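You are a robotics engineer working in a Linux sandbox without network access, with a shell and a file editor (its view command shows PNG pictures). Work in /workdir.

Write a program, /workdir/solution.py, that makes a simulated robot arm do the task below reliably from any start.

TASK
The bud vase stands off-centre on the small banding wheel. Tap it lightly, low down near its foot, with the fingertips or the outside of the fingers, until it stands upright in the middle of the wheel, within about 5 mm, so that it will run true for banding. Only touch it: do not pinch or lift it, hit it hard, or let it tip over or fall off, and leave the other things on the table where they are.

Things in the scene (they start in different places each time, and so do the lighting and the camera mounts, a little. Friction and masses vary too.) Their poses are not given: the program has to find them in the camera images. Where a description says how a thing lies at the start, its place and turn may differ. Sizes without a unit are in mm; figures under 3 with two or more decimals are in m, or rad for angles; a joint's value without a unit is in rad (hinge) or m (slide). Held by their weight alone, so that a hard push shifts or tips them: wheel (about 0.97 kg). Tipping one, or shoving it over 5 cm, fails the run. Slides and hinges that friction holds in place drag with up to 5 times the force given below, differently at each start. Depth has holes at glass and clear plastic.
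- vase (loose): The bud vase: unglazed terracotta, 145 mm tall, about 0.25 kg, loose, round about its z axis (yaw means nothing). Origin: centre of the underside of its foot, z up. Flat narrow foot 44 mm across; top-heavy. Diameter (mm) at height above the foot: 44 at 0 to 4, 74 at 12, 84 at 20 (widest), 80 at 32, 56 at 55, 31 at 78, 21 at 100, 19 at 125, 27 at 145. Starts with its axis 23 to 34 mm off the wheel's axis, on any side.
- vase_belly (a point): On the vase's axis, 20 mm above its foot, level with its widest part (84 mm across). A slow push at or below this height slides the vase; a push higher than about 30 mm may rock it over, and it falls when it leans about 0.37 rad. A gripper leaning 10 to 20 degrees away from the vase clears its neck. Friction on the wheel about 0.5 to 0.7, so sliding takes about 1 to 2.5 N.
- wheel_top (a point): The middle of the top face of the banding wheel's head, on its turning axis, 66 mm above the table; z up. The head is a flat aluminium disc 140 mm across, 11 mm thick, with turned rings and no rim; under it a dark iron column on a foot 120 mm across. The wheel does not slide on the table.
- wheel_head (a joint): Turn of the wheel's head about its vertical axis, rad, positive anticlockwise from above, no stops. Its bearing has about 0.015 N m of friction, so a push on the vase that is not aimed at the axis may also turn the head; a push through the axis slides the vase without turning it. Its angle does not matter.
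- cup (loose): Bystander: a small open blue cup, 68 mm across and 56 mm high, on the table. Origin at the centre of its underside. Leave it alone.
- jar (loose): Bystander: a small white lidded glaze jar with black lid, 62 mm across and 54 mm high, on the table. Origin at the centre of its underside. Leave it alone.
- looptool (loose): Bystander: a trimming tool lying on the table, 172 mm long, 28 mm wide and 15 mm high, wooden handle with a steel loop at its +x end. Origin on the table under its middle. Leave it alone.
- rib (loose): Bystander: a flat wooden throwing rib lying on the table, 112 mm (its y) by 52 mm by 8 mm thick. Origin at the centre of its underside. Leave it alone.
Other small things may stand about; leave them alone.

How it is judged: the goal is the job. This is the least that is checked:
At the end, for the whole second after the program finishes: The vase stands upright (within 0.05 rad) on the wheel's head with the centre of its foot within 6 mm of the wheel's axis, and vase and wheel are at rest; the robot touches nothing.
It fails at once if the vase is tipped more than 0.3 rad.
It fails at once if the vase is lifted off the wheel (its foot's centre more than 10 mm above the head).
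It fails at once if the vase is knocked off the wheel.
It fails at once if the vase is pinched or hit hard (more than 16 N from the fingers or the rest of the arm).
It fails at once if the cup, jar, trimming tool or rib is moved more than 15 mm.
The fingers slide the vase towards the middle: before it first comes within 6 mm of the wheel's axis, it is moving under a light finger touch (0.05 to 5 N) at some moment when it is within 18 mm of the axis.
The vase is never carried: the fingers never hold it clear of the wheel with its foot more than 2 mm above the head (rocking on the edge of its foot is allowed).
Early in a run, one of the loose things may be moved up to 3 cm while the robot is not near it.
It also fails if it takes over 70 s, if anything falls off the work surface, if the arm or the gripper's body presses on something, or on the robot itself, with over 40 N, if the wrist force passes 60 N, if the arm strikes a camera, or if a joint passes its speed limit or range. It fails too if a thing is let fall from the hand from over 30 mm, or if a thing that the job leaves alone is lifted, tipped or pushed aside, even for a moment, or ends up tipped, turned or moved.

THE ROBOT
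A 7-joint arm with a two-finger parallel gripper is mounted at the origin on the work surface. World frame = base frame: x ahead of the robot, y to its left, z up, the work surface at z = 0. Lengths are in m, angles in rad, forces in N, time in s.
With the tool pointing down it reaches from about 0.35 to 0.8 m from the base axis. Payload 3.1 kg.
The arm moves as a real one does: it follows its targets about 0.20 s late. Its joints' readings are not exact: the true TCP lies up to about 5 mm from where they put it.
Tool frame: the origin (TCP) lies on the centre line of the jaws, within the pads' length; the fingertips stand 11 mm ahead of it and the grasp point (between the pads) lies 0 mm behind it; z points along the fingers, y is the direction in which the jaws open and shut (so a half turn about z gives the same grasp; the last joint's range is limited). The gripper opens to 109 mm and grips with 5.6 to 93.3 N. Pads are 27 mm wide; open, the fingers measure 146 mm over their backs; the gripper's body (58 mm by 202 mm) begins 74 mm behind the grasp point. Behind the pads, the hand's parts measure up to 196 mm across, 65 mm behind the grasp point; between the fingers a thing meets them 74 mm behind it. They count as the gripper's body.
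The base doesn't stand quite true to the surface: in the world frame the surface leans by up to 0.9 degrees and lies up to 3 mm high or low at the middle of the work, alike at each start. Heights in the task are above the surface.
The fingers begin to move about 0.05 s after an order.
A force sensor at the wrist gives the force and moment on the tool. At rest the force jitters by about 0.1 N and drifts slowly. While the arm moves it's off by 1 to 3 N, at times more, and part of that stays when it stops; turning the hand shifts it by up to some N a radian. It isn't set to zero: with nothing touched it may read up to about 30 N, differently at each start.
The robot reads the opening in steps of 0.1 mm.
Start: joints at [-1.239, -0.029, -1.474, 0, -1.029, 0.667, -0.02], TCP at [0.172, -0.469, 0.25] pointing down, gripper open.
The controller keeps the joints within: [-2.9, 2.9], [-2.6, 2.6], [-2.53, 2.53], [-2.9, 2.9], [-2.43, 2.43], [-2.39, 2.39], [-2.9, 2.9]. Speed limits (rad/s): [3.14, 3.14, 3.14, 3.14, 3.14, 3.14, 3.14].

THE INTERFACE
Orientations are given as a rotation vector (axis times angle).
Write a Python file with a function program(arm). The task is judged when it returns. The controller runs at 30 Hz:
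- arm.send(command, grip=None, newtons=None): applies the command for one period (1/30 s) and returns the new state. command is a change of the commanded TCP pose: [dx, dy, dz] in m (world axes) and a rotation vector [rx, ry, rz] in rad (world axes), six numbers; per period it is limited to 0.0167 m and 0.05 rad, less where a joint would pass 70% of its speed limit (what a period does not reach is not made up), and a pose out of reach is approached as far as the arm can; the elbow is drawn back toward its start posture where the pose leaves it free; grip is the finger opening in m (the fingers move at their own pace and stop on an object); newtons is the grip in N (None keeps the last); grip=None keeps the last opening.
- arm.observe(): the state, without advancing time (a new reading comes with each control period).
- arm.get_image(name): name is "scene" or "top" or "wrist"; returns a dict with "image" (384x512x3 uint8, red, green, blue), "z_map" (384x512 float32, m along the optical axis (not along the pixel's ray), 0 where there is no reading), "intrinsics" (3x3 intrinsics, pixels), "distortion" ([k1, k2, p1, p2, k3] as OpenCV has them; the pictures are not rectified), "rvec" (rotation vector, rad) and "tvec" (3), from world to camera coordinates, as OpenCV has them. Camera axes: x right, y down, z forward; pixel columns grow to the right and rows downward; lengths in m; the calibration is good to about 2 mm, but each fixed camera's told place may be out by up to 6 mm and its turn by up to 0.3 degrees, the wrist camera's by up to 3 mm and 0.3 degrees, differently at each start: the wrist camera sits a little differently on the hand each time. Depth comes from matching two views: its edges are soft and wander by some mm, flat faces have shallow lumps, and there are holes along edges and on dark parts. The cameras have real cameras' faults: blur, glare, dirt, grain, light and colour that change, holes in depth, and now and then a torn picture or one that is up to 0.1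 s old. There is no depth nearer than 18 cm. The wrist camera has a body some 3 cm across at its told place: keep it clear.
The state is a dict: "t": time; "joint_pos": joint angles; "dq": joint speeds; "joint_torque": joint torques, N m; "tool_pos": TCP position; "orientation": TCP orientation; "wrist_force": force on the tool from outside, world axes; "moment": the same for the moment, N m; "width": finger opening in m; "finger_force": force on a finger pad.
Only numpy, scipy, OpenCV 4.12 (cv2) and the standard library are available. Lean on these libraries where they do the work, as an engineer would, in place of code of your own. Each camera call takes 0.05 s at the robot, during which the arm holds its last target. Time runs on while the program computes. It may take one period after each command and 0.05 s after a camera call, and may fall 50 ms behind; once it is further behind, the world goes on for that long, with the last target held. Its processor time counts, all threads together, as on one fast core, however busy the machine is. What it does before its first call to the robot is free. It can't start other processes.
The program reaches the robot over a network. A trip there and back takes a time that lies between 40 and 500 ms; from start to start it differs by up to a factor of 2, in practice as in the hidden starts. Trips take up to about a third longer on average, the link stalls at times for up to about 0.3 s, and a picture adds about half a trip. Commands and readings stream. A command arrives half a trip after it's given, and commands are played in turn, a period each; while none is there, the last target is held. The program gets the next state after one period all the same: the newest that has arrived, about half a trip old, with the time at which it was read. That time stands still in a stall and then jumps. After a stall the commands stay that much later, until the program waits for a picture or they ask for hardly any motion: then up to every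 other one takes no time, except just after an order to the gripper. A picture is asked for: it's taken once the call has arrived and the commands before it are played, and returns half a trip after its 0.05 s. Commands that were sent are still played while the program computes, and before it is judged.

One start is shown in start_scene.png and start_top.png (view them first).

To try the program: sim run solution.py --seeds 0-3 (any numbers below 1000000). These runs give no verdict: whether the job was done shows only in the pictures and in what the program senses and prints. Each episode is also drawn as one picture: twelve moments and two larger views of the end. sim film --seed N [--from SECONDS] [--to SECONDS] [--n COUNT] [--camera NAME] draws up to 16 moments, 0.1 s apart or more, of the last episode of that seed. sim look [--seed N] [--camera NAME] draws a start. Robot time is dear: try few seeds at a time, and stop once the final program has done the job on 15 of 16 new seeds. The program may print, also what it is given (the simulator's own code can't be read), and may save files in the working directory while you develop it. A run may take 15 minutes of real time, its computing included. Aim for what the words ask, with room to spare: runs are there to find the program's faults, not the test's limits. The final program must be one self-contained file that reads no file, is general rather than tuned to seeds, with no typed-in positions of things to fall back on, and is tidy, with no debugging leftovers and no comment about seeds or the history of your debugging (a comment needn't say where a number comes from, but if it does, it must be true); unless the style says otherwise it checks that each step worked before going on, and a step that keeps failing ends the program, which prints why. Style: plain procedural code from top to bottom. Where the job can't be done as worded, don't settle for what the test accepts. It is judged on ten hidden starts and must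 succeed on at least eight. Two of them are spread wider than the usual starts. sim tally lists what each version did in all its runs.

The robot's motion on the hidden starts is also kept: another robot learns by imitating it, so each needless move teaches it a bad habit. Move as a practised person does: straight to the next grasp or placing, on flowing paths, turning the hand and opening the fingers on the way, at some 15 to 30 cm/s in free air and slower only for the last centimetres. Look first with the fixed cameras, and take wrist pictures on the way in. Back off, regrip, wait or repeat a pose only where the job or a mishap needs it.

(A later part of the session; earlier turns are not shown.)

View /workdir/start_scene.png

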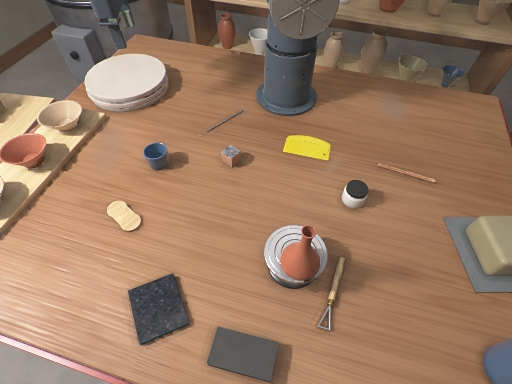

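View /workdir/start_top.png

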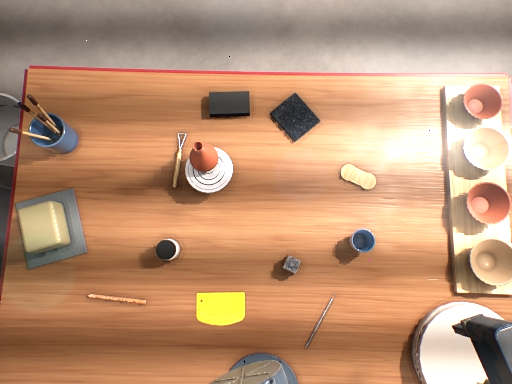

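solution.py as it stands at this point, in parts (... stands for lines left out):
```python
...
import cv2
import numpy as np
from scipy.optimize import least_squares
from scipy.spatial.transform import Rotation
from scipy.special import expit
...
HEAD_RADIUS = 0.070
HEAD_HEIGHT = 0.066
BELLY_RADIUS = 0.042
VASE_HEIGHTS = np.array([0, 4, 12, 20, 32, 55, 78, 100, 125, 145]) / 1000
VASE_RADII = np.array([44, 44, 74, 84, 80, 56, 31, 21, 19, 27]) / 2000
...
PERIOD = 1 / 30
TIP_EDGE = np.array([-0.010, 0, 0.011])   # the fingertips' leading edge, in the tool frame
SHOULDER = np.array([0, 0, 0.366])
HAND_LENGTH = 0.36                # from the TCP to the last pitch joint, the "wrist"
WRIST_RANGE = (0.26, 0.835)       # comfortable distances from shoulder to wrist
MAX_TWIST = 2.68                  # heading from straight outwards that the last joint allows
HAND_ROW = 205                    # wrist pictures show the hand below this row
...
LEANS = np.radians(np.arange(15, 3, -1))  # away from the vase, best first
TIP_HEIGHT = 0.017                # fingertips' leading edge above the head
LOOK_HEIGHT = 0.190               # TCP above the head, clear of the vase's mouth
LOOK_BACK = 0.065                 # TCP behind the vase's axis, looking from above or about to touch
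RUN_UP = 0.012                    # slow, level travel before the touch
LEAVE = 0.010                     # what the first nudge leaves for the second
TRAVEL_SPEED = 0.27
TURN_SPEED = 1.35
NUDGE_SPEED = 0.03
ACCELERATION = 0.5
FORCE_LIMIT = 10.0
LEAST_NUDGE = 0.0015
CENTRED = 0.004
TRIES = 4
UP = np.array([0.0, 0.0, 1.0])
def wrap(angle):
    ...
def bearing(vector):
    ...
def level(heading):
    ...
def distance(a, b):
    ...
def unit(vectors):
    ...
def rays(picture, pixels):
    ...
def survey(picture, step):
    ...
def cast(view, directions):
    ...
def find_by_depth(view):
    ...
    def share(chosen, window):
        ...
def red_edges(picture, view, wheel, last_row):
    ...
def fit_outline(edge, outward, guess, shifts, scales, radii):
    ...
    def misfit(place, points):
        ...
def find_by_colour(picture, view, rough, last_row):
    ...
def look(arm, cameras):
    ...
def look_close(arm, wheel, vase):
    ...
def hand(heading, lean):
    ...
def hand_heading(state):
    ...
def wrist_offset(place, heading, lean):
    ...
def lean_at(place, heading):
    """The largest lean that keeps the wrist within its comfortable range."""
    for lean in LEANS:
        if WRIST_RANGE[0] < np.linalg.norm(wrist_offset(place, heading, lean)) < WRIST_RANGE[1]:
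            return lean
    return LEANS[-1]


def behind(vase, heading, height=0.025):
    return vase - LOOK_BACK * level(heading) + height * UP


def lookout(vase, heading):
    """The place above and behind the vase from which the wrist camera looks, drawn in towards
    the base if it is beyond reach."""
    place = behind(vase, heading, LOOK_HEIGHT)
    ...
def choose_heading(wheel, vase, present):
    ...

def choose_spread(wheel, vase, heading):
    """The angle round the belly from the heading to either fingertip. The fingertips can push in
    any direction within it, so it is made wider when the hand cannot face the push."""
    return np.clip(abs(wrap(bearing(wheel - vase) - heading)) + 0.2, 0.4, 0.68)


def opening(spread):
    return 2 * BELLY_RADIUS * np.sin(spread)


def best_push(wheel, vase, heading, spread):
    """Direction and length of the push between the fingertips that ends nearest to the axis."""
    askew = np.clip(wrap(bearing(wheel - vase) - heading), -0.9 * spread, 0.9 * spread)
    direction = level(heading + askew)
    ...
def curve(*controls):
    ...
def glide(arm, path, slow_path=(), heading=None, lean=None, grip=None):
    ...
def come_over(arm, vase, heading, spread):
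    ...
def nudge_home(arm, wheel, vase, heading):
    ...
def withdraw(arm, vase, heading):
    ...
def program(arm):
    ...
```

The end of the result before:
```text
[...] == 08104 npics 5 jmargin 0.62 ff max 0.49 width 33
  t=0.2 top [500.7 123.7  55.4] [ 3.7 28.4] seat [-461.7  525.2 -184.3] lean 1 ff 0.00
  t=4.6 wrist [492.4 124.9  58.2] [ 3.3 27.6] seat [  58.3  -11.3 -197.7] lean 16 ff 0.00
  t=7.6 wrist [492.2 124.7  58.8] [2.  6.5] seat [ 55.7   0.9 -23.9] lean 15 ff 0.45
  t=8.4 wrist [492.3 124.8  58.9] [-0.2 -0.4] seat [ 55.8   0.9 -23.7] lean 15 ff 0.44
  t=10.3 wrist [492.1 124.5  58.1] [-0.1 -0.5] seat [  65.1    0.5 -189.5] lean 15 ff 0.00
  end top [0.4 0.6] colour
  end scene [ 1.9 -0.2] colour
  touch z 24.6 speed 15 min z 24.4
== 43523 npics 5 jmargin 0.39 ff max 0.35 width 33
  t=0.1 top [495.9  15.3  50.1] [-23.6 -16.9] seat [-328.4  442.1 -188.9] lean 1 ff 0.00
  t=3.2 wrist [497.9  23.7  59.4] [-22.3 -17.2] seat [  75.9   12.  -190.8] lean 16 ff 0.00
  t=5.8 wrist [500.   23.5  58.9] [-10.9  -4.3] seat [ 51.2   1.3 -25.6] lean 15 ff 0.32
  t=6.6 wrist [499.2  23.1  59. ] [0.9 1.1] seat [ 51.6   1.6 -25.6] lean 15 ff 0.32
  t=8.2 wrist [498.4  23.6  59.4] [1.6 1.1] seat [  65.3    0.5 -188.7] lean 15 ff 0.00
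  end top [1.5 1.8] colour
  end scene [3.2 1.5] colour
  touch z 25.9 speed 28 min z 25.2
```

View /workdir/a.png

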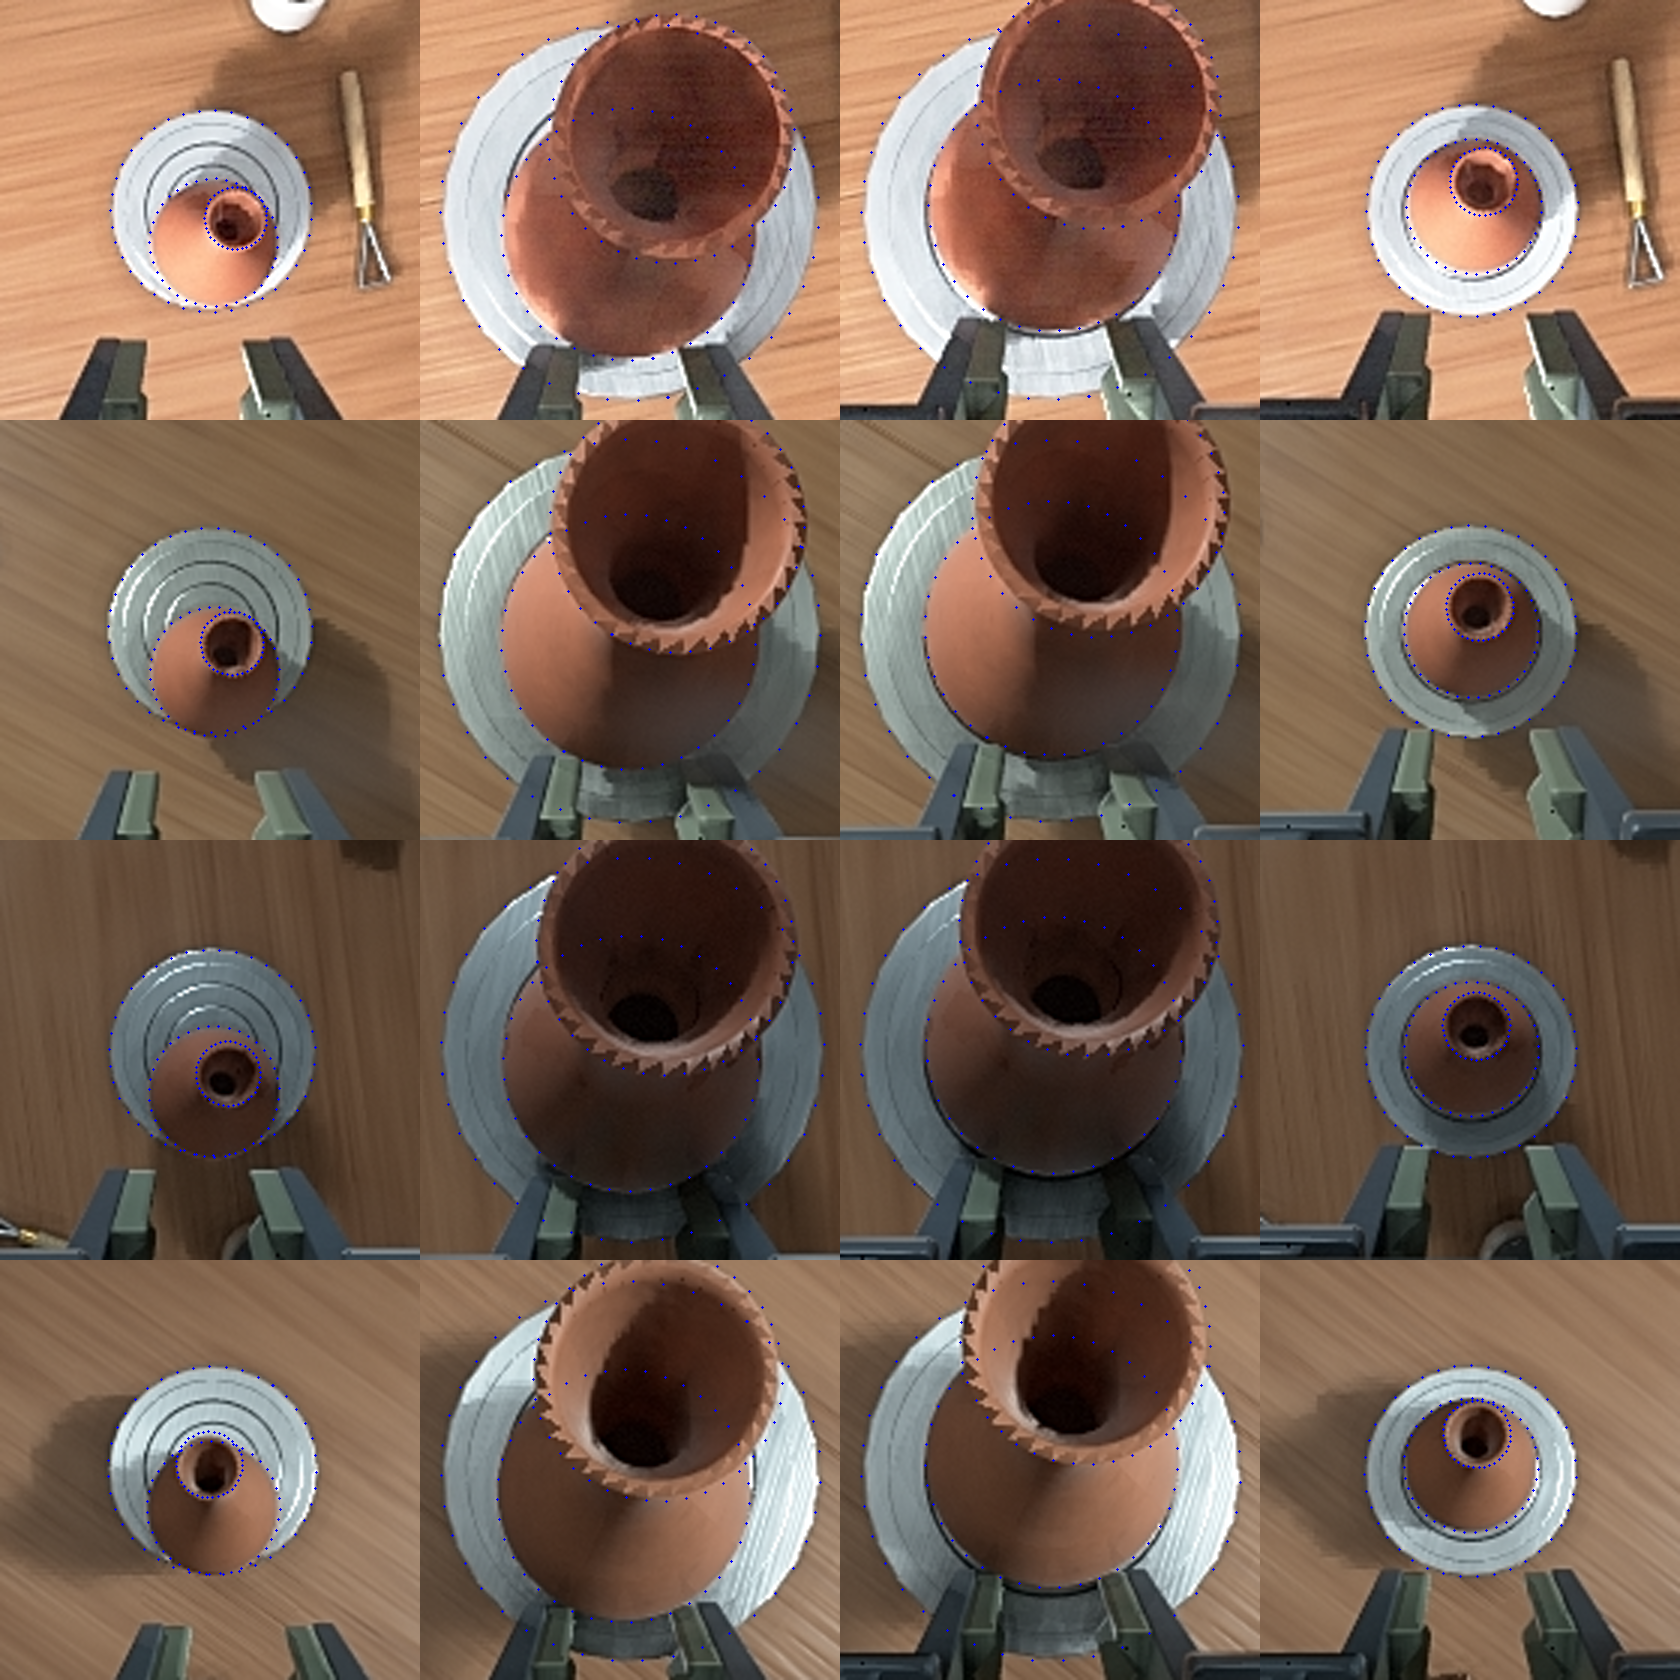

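```bash
cd /workdir; sim film --seed 48 --from 6.0 --to 9.0 --n 16 --camera wrist
(cat solution.py; echo "WRIST_RANGE=(0.26,0.745)"; cat wrap.txt) > devA.py
(cat solution.py; echo "LEANS=np.radians([9.0])"; cat wrap.txt) > devB.py
(cat solution.py; echo "find_by_colour=lambda *a:None"; cat wrap.txt) > devC.py
(sim run devA.py --seeds 46; sim run devB.py --seeds 63; sim run devC.py --seeds 40) | tee out.txt; python3 ana.py $(awk '/key/{print $2}' out.txt)
```

View /workdir/a.png

```text
picture: /workdir/pics/part_0_48.png
seed 46: ran (11.6 s, 0.07 s of it while the program computed)
  peaks (forces smoothed over 0.04 s; joint_speed as a share of its limit): {'wrist_N': 1.83, 'joint_speed': 0.38}
  printed:
    The vase is 31.6 mm from the axis.
    Nudge 1: the vase is 6.7 mm from the axis.
    Nudge 2: the vase is 0.3 mm from the axis.
    Done: the vase stands 0.4 mm from the wheel's axis.
    key 28652
seed 46 drawn, picture: /workdir/pics/film_15_46.png
1 run
seed 63: ran (12.04 s, 0.07 s of it while the program computed)
  peaks (forces smoothed over 0.04 s; joint_speed as a share of its limit): {'wrist_N': 1.88, 'joint_speed': 0.31}
  printed:
    The vase is 23.8 mm from the axis.
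    Nudge 1: the vase is 8.8 mm from the axis.
    Nudge 2: the vase is 0.4 mm from the axis.
    Done: the vase stands 0.7 mm from the wheel's axis.
    key 97698
seed 63 drawn, picture: /workdir/pics/film_16_63.png
1 run
seed 40: ran (10.52 s, 0.05 s of it while the program computed)
  peaks (forces smoothed over 0.04 s; joint_speed as a share of its limit): {'wrist_N': 2.06, 'joint_speed': 0.18}
  printed:
    The vase is 29.3 mm from the axis.
    The outlines are not clear close up; going by the fingertips' place.
    The outlines are not clear close up; going by the fingertips' place.
    Done: the vase stands 2.8 mm from the wheel's axis.
    key 43523
seed 40 drawn, picture: /workdir/pics/film_17_40.png
1 run
== 28652 npics 5 jmargin 0.24 ff max 0.58 width 33
  t=0.1 top [629.1 -48.3  62.1] [29.7 15.4] seat [-234.8  606.3 -177.2] lean 1 ff 0.00
  t=3.9 wrist [623.9 -46.5  60.3] [27.3 15.9] seat [  36.7    3.3 -202.4] lean 5 ff 0.00
  t=6.7 wrist [623.9 -46.2  60.8] [6.  3.1] seat [ 53.8   0.4 -26.3] lean 4 ff 0.47
  t=7.8 wrist [623.9 -46.3  60.7] [-0.3 -0.1] seat [ 53.8   0.4 -26.2] lean 4 ff 0.40
  t=9.4 wrist [623.6 -46.8  60.3] [-0.4 -0.1] seat [  64.9    0.8 -188.6] lean 4 ff 0.00
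  end scene [0.6 1.4] colour
  touch z 27.7 speed 38 min z 26.5
== 97698 npics 5 jmargin 0.14 ff max 0.50 width 33
  t=0.1 top [607.1 172.6  65.5] [23.6 -4.2] seat [-433.5  649.3 -173.8] lean 1 ff 0.00
  t=4.6 wrist [612.7 182.7  59.9] [23.3 -4.8] seat [  64.3  -17.3 -205.1] lean 10 ff 0.00
  t=7.2 wrist [613.1 182.7  59.3] [ 8.1 -3.3] seat [ 51.9   2.1 -27.3] lean 9 ff 0.29
  t=8.1 wrist [613.  182.7  59.2] [-0.4  0.2] seat [ 52.3   2.1 -27.3] lean 9 ff 0.27
  t=9.8 wrist [612.1 182.8  59.7] [-0.1  0.7] seat [  65.2   -1.  -188. ] lean 9 ff 0.00
  end scene [-1.2  0.5] colour
  touch z 27.1 speed 33 min z 24.6
== 43523 npics 7 jmargin 0.40 ff max 0.35 width 33
  t=0.1 top [496.5  15.9  50. ] [-23.7 -18.8] seat [-327.1  442.1 -188.9] lean 1 ff 0.00
  t=3.0 wrist [497.7  24.2  59.5] [-23.  -18.1] seat [  75.8   12.8 -190.4] lean 16 ff 0.00
wrist None
wrist None
  t=8.3 wrist [497.3  23.8  59.4] [-0.4  2.7] seat [  66.     2.1 -189.5] lean 15 ff 0.00
  end top [-1.9  3.7] colour
  end scene [-0.1  3. ] colour
  touch z 26.1 speed 28 min z 25.5
```

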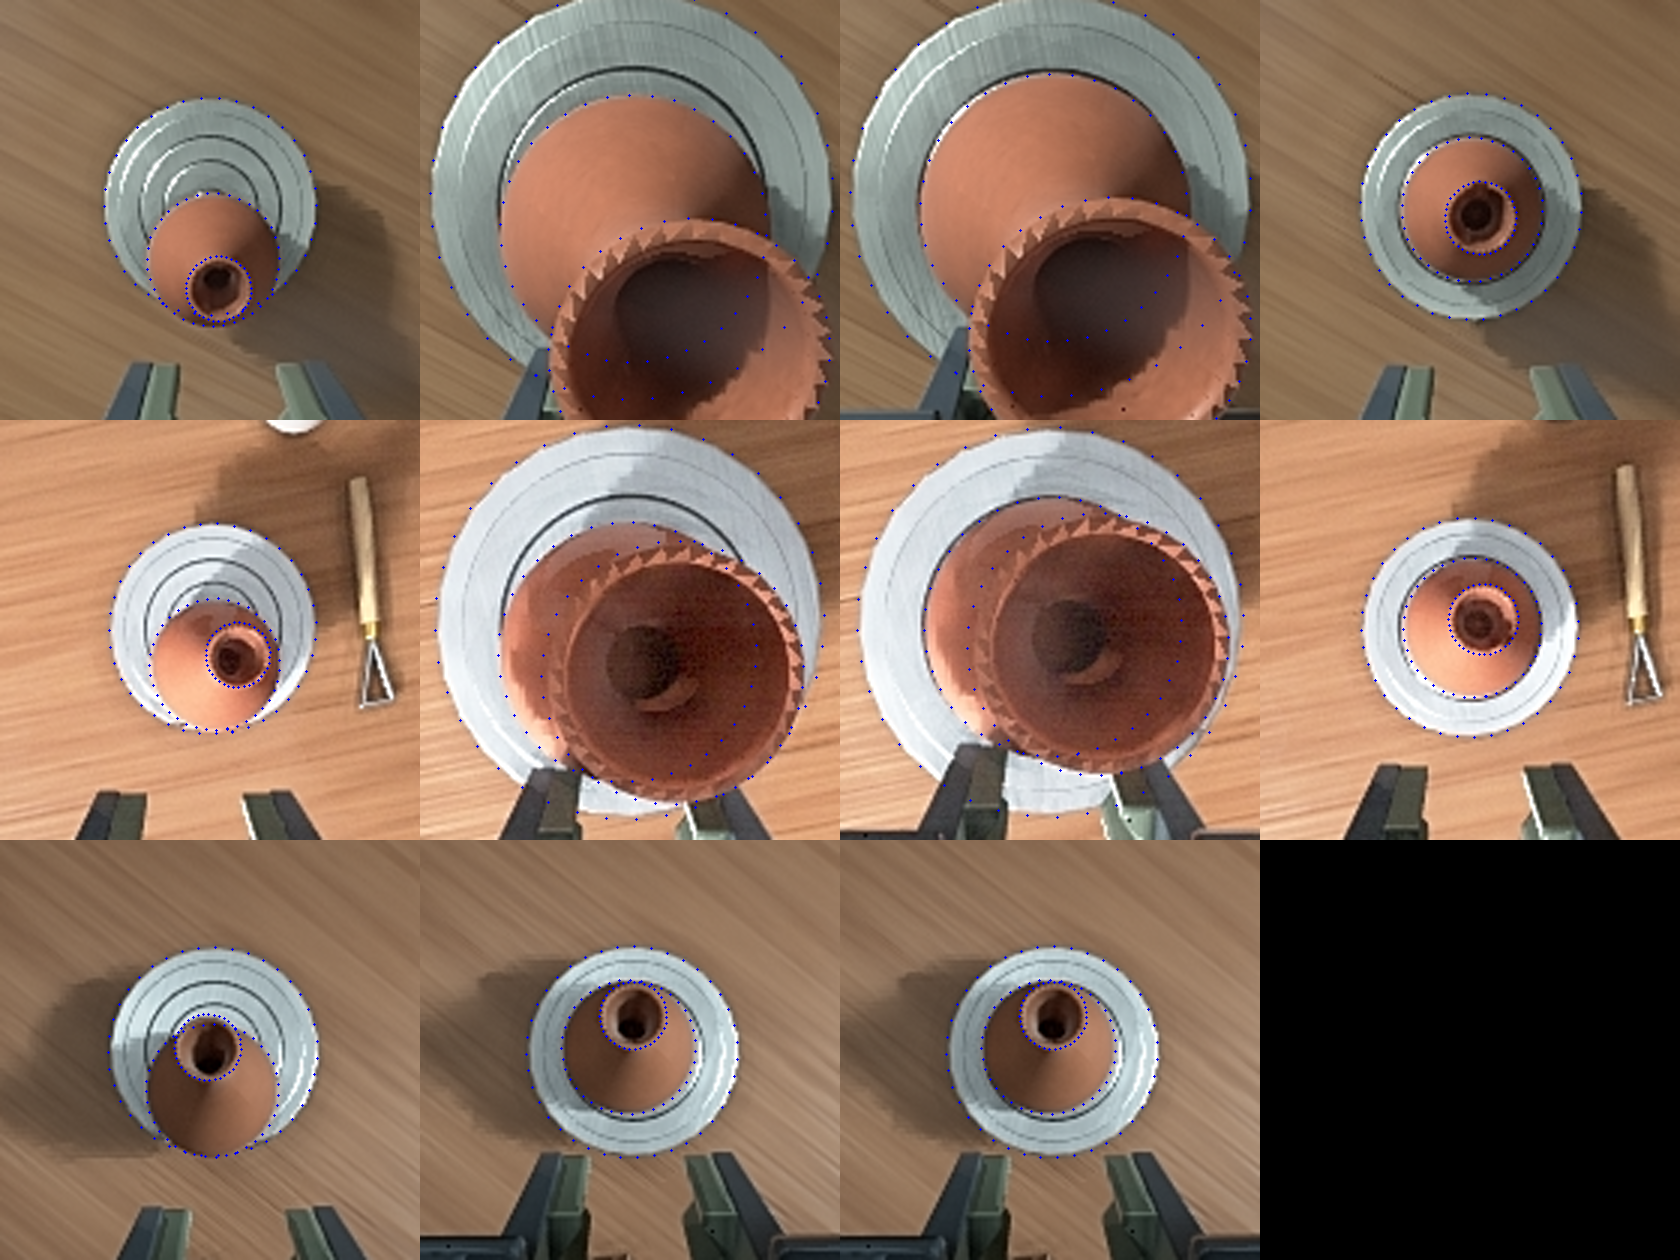

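View /workdir/pics/part_0_48.png

```bash
cd /workdir; (cat solution.py; echo "WRIST_RANGE=(0.26,0.70)"; cat wrap.txt) > devA.py
sim run devA.py --seeds 63 | tee out.txt; python3 ana.py $(awk '/key/{print $2}' out.txt)
```

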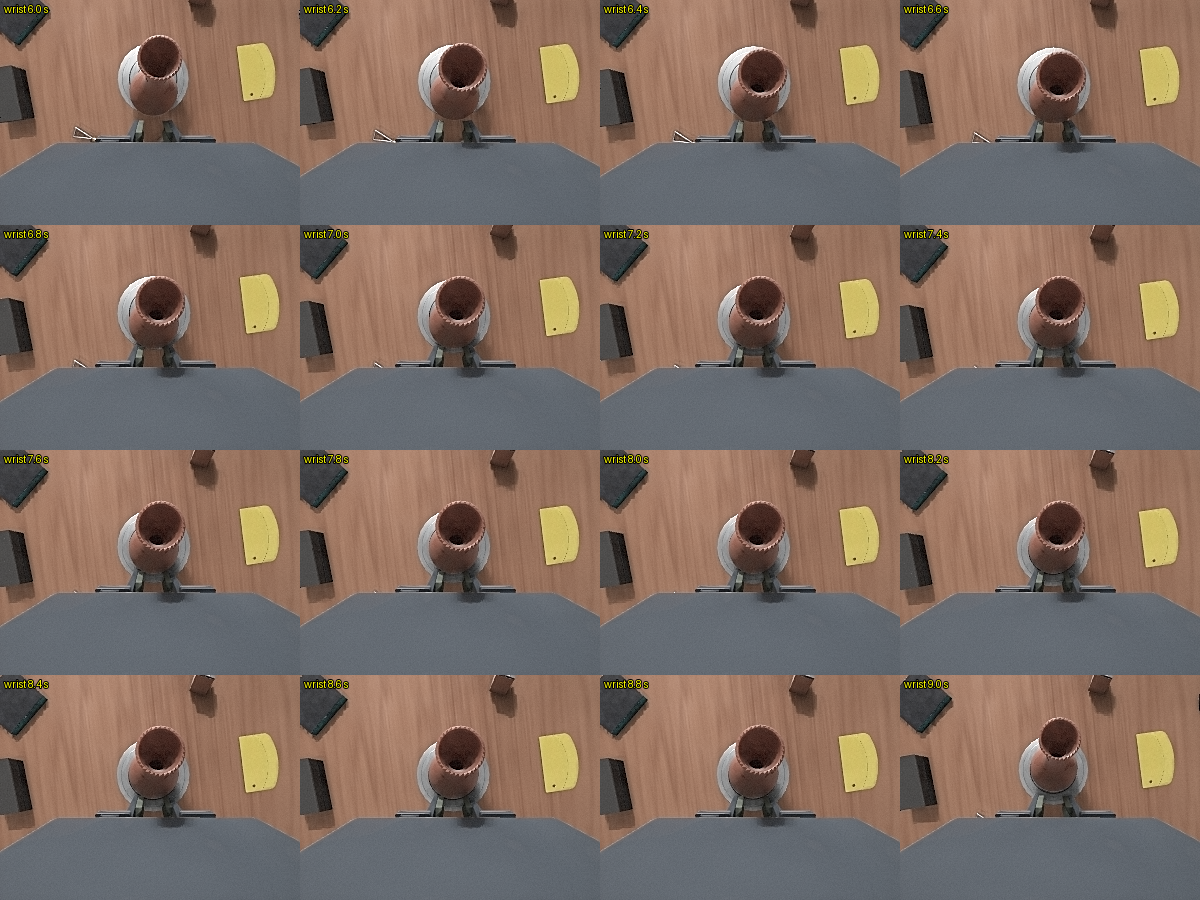

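```text
seed 63: ran (20.28 s, 0.29 s of it while the program computed)
  peaks (forces smoothed over 0.04 s; joint_speed as a share of its limit): {'wrist_N': 1.63, 'joint_speed': 0.47}
  printed:
    The vase is 24.3 mm from the axis.
    Nudge 1: the vase is 10.5 mm from the axis.
    Nudge 2: the vase is 5.8 mm from the axis.
    The vase is 6.3 mm from the axis.
    Nudge 1: the vase is 2.1 mm from the axis.
    Nudge 2: the vase is 0.9 mm from the axis.
    Done: the vase stands 1.1 mm from the wheel's axis.
    key 97698
seed 63 drawn, picture: /workdir/pics/film_18_63.png
1 run
== 97698 npics 9 jmargin 0.66 ff max 0.44 width 33
  t=0.1 top [607.1 172.6  65.5] [23.6 -4.2] seat [-433.5  649.3 -173.8] lean 1 ff 0.00
  t=4.1 wrist [611.7 183.3  59.6] [23.9 -4.3] seat [  57.3  -47.9 -206.2] lean 5 ff 0.00
  t=6.8 wrist [611.8 183.2  59.1] [10.3  1.9] seat [ 45.    0.6 -27.6] lean 4 ff 0.41
  t=7.6 wrist [611.7 183.2  59. ] [1.5 5.6] seat [ 45.2   0.8 -27.6] lean 4 ff 0.28
  t=9.3 wrist [611.4 183.4  59.4] [1.5 6.1] seat [  59.4  -15.2 -188. ] lean 4 ff 0.00
  t=13.5 wrist [613.  182.3  59.2] [2. 6.] seat [  44.1   30.6 -192. ] lean 4 ff 0.00
  t=15.8 wrist [613.6 182.9  59. ] [1.8 1.1] seat [ 50.8   1.3 -27.5] lean 4 ff 0.38
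  t=16.3 wrist [613.6 182.9  59. ] [ 0.6 -0.6] seat [ 50.4   1.6 -27.2] lean 4 ff 0.30
  t=18.0 wrist [613.  182.1  59.2] [ 0.4 -1. ] seat [  45.    27.6 -188.5] lean 4 ff 0.00
  end top [1.3 0.2] colour
  end scene [ 0.6 -1.6] colour
  touch z 28.1 speed 32 min z 27.0
```

```bash
cd /workdir; python3 - <<'E'
s=open("solution.py").read()
s=s.replace('''def behind(vase, heading, height=0.025):
''','''def behind(vase, heading, height=0.025):
    """A place for the TCP just behind the vase, by default at the height for pushing."""
''')
s=s.replace('''def opening(spread):
''','''def opening(spread):
    """The gap between the fingers that gives the spread."""
''')
open("solution.py","w").write(s)
E
sim run solution.py --seeds 1000-1007
```

```text
seed 1000: ran (9.65 s, 0.14 s of it while the program computed)
  peaks (forces smoothed over 0.04 s; joint_speed as a share of its limit): {'wrist_N': 1.55, 'joint_speed': 0.31}
  printed:
    The vase is 27.7 mm from the axis.
    Nudge 1: the vase is 8.2 mm from the axis.
    Nudge 2: the vase is 1.2 mm from the axis.
    Done: the vase stands 0.6 mm from the wheel's axis.
seed 1001: ran (10.62 s, 0.16 s of it while the program computed)
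  peaks (forces smoothed over 0.04 s; joint_speed as a share of its limit): {'wrist_N': 2.79, 'joint_speed': 0.22}
  printed:
    The vase is 23.4 mm from the axis.
    Nudge 1: the vase is 12.6 mm from the axis.
    Nudge 2: the vase is 0.7 mm from the axis.
    Done: the vase stands 1.1 mm from the wheel's axis.
seed 1002: ran (10.57 s, 0.3 s of it while the program computed)
  peaks (forces smoothed over 0.04 s; joint_speed as a share of its limit): {'wrist_N': 1.72, 'joint_speed': 0.33}
  printed:
    The vase is 23.7 mm from the axis.
    Nudge 1: the vase is 11.4 mm from the axis.
    Nudge 2: the vase is 0.7 mm from the axis.
    Done: the vase stands 0.6 mm from the wheel's axis.
seed 1003: ran (10.62 s, 0.17 s of it while the program computed)
  peaks (forces smoothed over 0.04 s; joint_speed as a share of its limit): {'wrist_N': 1.48, 'joint_speed': 0.38}
  printed:
    The vase is 28.3 mm from the axis.
    Nudge 1: the vase is 12.3 mm from the axis.
    Nudge 2: the vase is 1.1 mm from the axis.
    Done: the vase stands 1.1 mm from the wheel's axis.
seed 1004: ran (10.8 s, 0.12 s of it while the program computed)
  peaks (forces smoothed over 0.04 s; joint_speed as a share of its limit): {'wrist_N': 2.28, 'joint_speed': 0.34}
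  printed:
    The vase is 27.9 mm from the axis.
    Nudge 1: the vase is 13.2 mm from the axis.
    Nudge 2: the vase is 1.1 mm from the axis.
    Done: the vase stands 0.9 mm from the wheel's axis.
seed 1005: ran (11.32 s, 0.17 s of it while the program computed)
  peaks (forces smoothed over 0.04 s; joint_speed as a share of its limit): {'wrist_N': 2.77, 'joint_speed': 0.33}
  printed:
    The vase is 30.6 mm from the axis.
    Nudge 1: the vase is 7.3 mm from the axis.
    Nudge 2: the vase is 0.6 mm from the axis.
    Done: the vase stands 1.0 mm from the wheel's axis.
seed 1006: ran (10.52 s, 0.18 s of it while the program computed)
  peaks (forces smoothed over 0.04 s; joint_speed as a share of its limit): {'wrist_N': 2.51, 'joint_speed': 0.3}
  printed:
    The vase is 28.7 mm from the axis.
    Nudge 1: the vase is 6.1 mm from the axis.
    Nudge 2: the vase is 0.3 mm from the axis.
    Done: the vase stands 0.4 mm from the wheel's axis.
seed 1007: ran (9.65 s, 0.22 s of it while the program computed)
  peaks (forces smoothed over 0.04 s; joint_speed as a share of its limit): {'wrist_N': 1.6, 'joint_speed': 0.32}
  printed:
    The vase is 28.0 mm from the axis.
    Nudge 1: the vase is 7.2 mm from the axis.
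    Nudge 2: the vase is 0.6 mm from the axis.
    Done: the vase stands 0.4 mm from the wheel's axis.
seed 1000 drawn, picture: /workdir/pics/film_26_1000.png
seed 1001 drawn, picture: /workdir/pics/film_26_1001.png
seed 1002 drawn, picture: /workdir/pics/film_26_1002.png
seed 1003 drawn, picture: /workdir/pics/film_26_1003.png
seed 1004 drawn, picture: /workdir/pics/film_26_1004.png
seed 1005 drawn, picture: /workdir/pics/film_26_1005.png
seed 1006 drawn, picture: /workdir/pics/film_26_1006.png
seed 1007 drawn, picture: /workdir/pics/film_26_1007.png
8 run
```

```bash
cd /workdir; sim run solution.py --seeds 1008-1015; python3 - <<'E'
import cv2,numpy as np,glob
f=[glob.glob(f"pics/film_*_{s}.png")[0] for s in range(1000,1016)]
ims=[cv2.imread(x) for x in f]
cv2.imwrite("a.png",np.vstack([np.hstack([cv2.resize(i[675+120:675+280,225:385],(320,320),interpolation=cv2.INTER_CUBIC) for i in ims[r*4:r*4+4]]) for r in range(4)]))
# first and last scene frame, and their difference
t=[np.hstack([i[:225,:300],i[450:675,900:],cv2.absdiff(i[:225,:300],i[450:675,900:])*2]) for i in ims]
cv2.imwrite("b.png",np.vstack([np.hstack(t[r*2:r*2+2]) for r in range(8)]))
E
```

View /workdir/a.png

View /workdir/b.png

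```text
seed 1008: ran (10.96 s, 0.08 s of it while the program computed)
  peaks (forces smoothed over 0.04 s; joint_speed as a share of its limit): {'wrist_N': 2.45, 'joint_speed': 0.27}
  printed:
    The vase is 31.7 mm from the axis.
    Nudge 1: the vase is 11.2 mm from the axis.
    Nudge 2: the vase is 1.9 mm from the axis.
    Done: the vase stands 1.6 mm from the wheel's axis.
seed 1009: ran (10.21 s, 0.17 s of it while the program computed)
  peaks (forces smoothed over 0.04 s; joint_speed as a share of its limit): {'wrist_N': 1.75, 'joint_speed': 0.3}
  printed:
    The vase is 29.3 mm from the axis.
    Nudge 1: the vase is 11.3 mm from the axis.
    Nudge 2: the vase is 0.4 mm from the axis.
    Done: the vase stands 0.3 mm from the wheel's axis.
seed 1010: ran (10.09 s, 0.18 s of it while the program computed)
  peaks (forces smoothed over 0.04 s; joint_speed as a share of its limit): {'wrist_N': 2.14, 'joint_speed': 0.26}
  printed:
    The vase is 29.7 mm from the axis.
    Nudge 1: the vase is 9.9 mm from the axis.
    Nudge 2: the vase is 0.7 mm from the axis.
    Done: the vase stands 1.3 mm from the wheel's axis.
seed 1011: ran (9.85 s, 0.08 s of it while the program computed)
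  peaks (forces smoothed over 0.04 s; joint_speed as a share of its limit): {'wrist_N': 1.68, 'joint_speed': 0.18}
  printed:
    The vase is 22.7 mm from the axis.
    Nudge 1: the vase is 8.6 mm from the axis.
    Nudge 2: the vase is 0.1 mm from the axis.
    Done: the vase stands 0.9 mm from the wheel's axis.
seed 1012: ran (10.36 s, 0.17 s of it while the program computed)
  peaks (forces smoothed over 0.04 s; joint_speed as a share of its limit): {'wrist_N': 1.59, 'joint_speed': 0.29}
  printed:
    The vase is 26.4 mm from the axis.
    Nudge 1: the vase is 11.7 mm from the axis.
    Nudge 2: the vase is 0.3 mm from the axis.
    Done: the vase stands 0.9 mm from the wheel's axis.
seed 1013: ran (11.35 s, 0.08 s of it while the program computed)
  peaks (forces smoothed over 0.04 s; joint_speed as a share of its limit): {'wrist_N': 2.45, 'joint_speed': 0.34}
  printed:
    The vase is 28.8 mm from the axis.
    Nudge 1: the vase is 10.8 mm from the axis.
    Nudge 2: the vase is 0.7 mm from the axis.
    Done: the vase stands 0.7 mm from the wheel's axis.
seed 1014: ran (10.52 s, 0.37 s of it while the program computed)
  peaks (forces smoothed over 0.04 s; joint_speed as a share of its limit): {'wrist_N': 1.67, 'joint_speed': 0.22}
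  printed:
    The vase is 26.7 mm from the axis.
    Nudge 1: the vase is 11.8 mm from the axis.
    Nudge 2: the vase is 0.8 mm from the axis.
    Done: the vase stands 1.5 mm from the wheel's axis.
seed 1015: ran (10.37 s, 0.16 s of it while the program computed)
  peaks (forces smoothed over 0.04 s; joint_speed as a share of its limit): {'wrist_N': 2.59, 'joint_speed': 0.21}
  printed:
    The vase is 22.4 mm from the axis.
    Nudge 1: the vase is 10.4 mm from the axis.
    Nudge 2: the vase is 0.4 mm from the axis.
    Done: the vase stands 1.0 mm from the wheel's axis.
seed 1008 drawn, picture: /workdir/pics/film_34_1008.png
seed 1009 drawn, picture: /workdir/pics/film_34_1009.png
seed 1010 drawn, picture: /workdir/pics/film_34_1010.png
seed 1011 drawn, picture: /workdir/pics/film_34_1011.png
seed 1012 drawn, picture: /workdir/pics/film_34_1012.png
seed 1013 drawn, picture: /workdir/pics/film_34_1013.png
seed 1014 drawn, picture: /workdir/pics/film_34_1014.png
seed 1015 drawn, picture: /workdir/pics/film_34_1015.png
8 run
```

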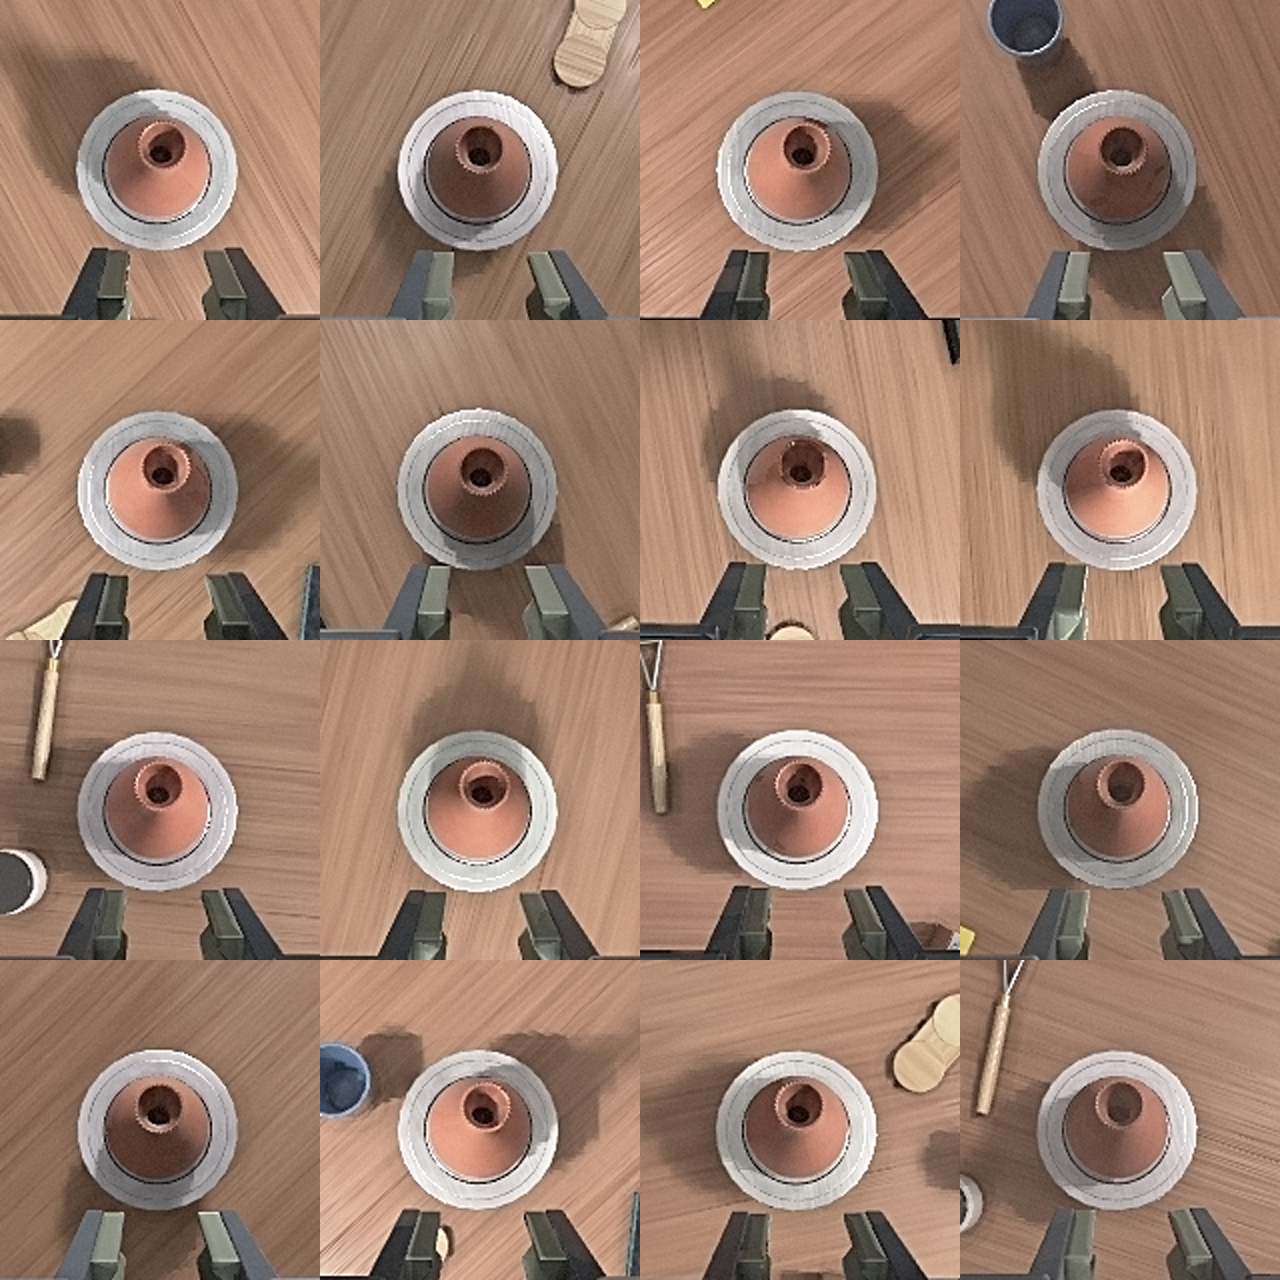

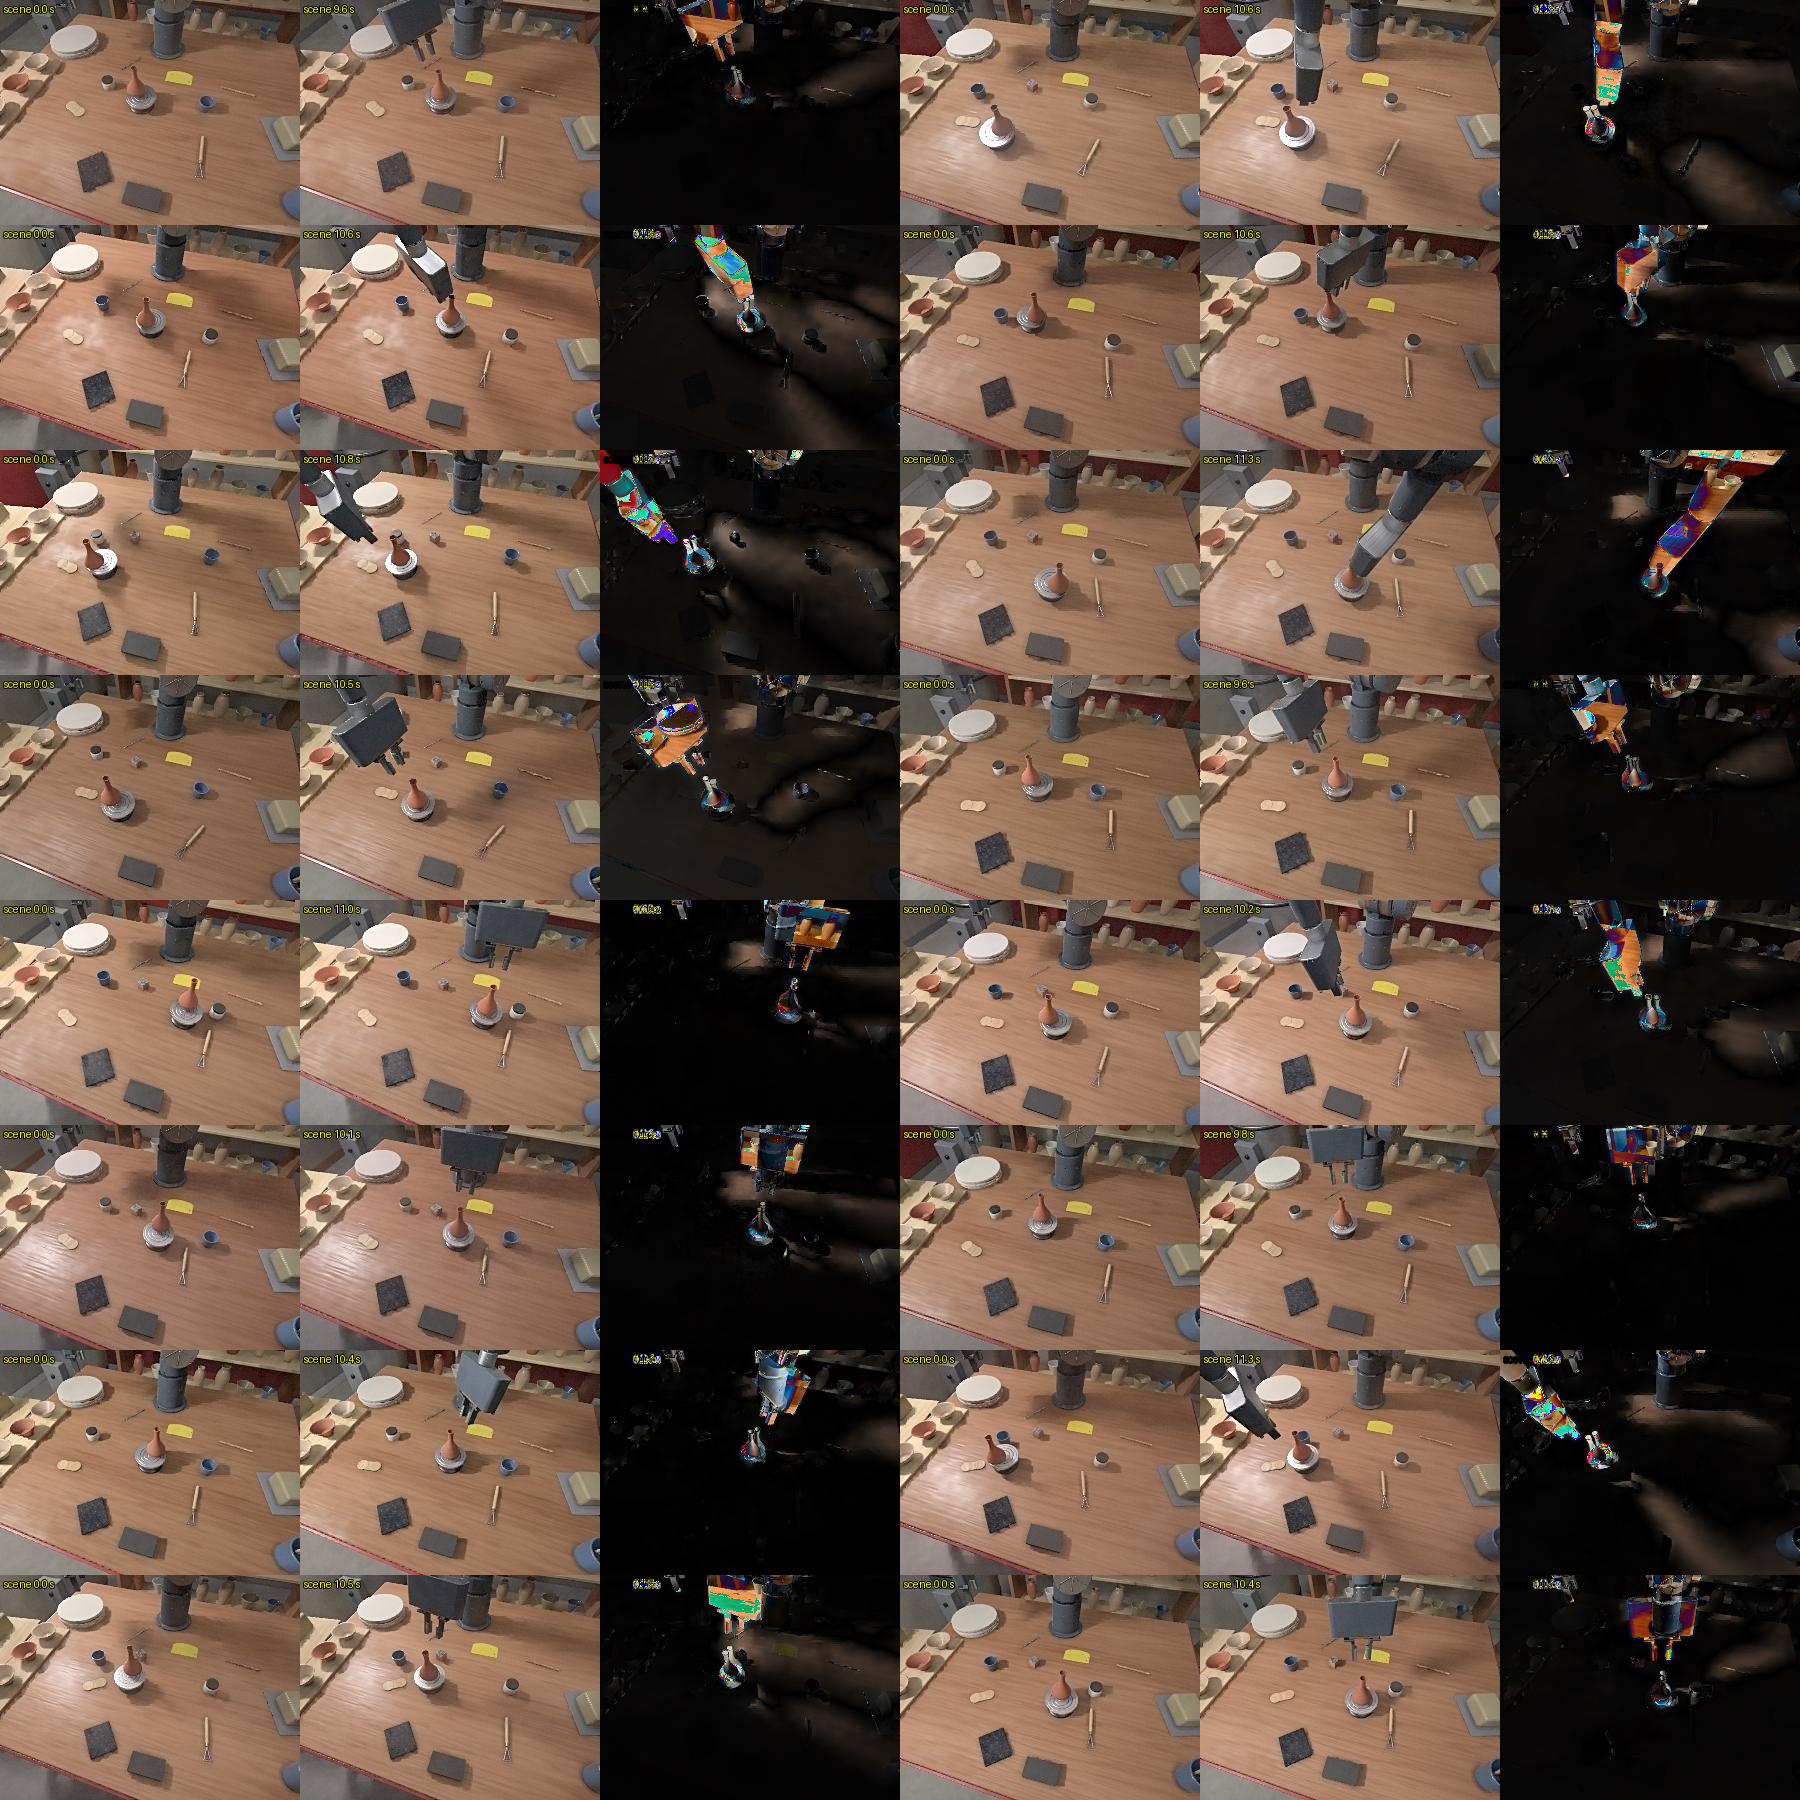

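```bash
cd /workdir; sim tally; rm -rf data dev*.py s0.py explore.py probe.py per.py v.py kin.py off.py dep.py ik.py ana.py stress.py wrap.txt out.txt a.png b.png __pycache__; ls; grep -nE "open\(|seed|pickle" solution.py; wc -l solution.py
```

```text
version 1, probe.py: 4 runs, on seeds 0-3; peak wrist force 1 N, highest fall 0 mm, largest shift of a thing to be left alone 0 mm
version 2, explore.py: 2 runs, on seeds 0-1; peak wrist force 2 N, highest fall 0 mm, largest shift of a thing to be left alone 0 mm
version 3, dev.py: 4 runs, on seeds 11,17,20,28; peak wrist force 3 N, highest fall 0 mm, largest shift of a thing to be left alone 0 mm
version 4, dev.py: 4 runs, on seeds 40,46,48,63; peak wrist force 3 N, highest fall 0 mm, largest shift of a thing to be left alone 0 mm
version 5, devA.py: 1 runs, on seeds 46; peak wrist force 2 N, highest fall 0 mm, largest shift of a thing to be left alone 0 mm
version 6, devB.py: 1 runs, on seeds 63; peak wrist force 2 N, highest fall 0 mm, largest shift of a thing to be left alone 0 mm
version 7, devC.py: 1 runs, on seeds 40; peak wrist force 2 N, highest fall 0 mm, largest shift of a thing to be left alone 0 mm
version 8, devA.py: 1 runs, on seeds 63; peak wrist force 2 N, highest fall 0 mm, largest shift of a thing to be left alone 0 mm
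version 9, solution.py as it stands: 16 runs, on seeds 1000-1015; peak wrist force 3 N, highest fall 0 mm, largest shift of a thing to be left alone 0 mm
pics
solution.py
start_scene.png
start_top.png
471 solution.py
```

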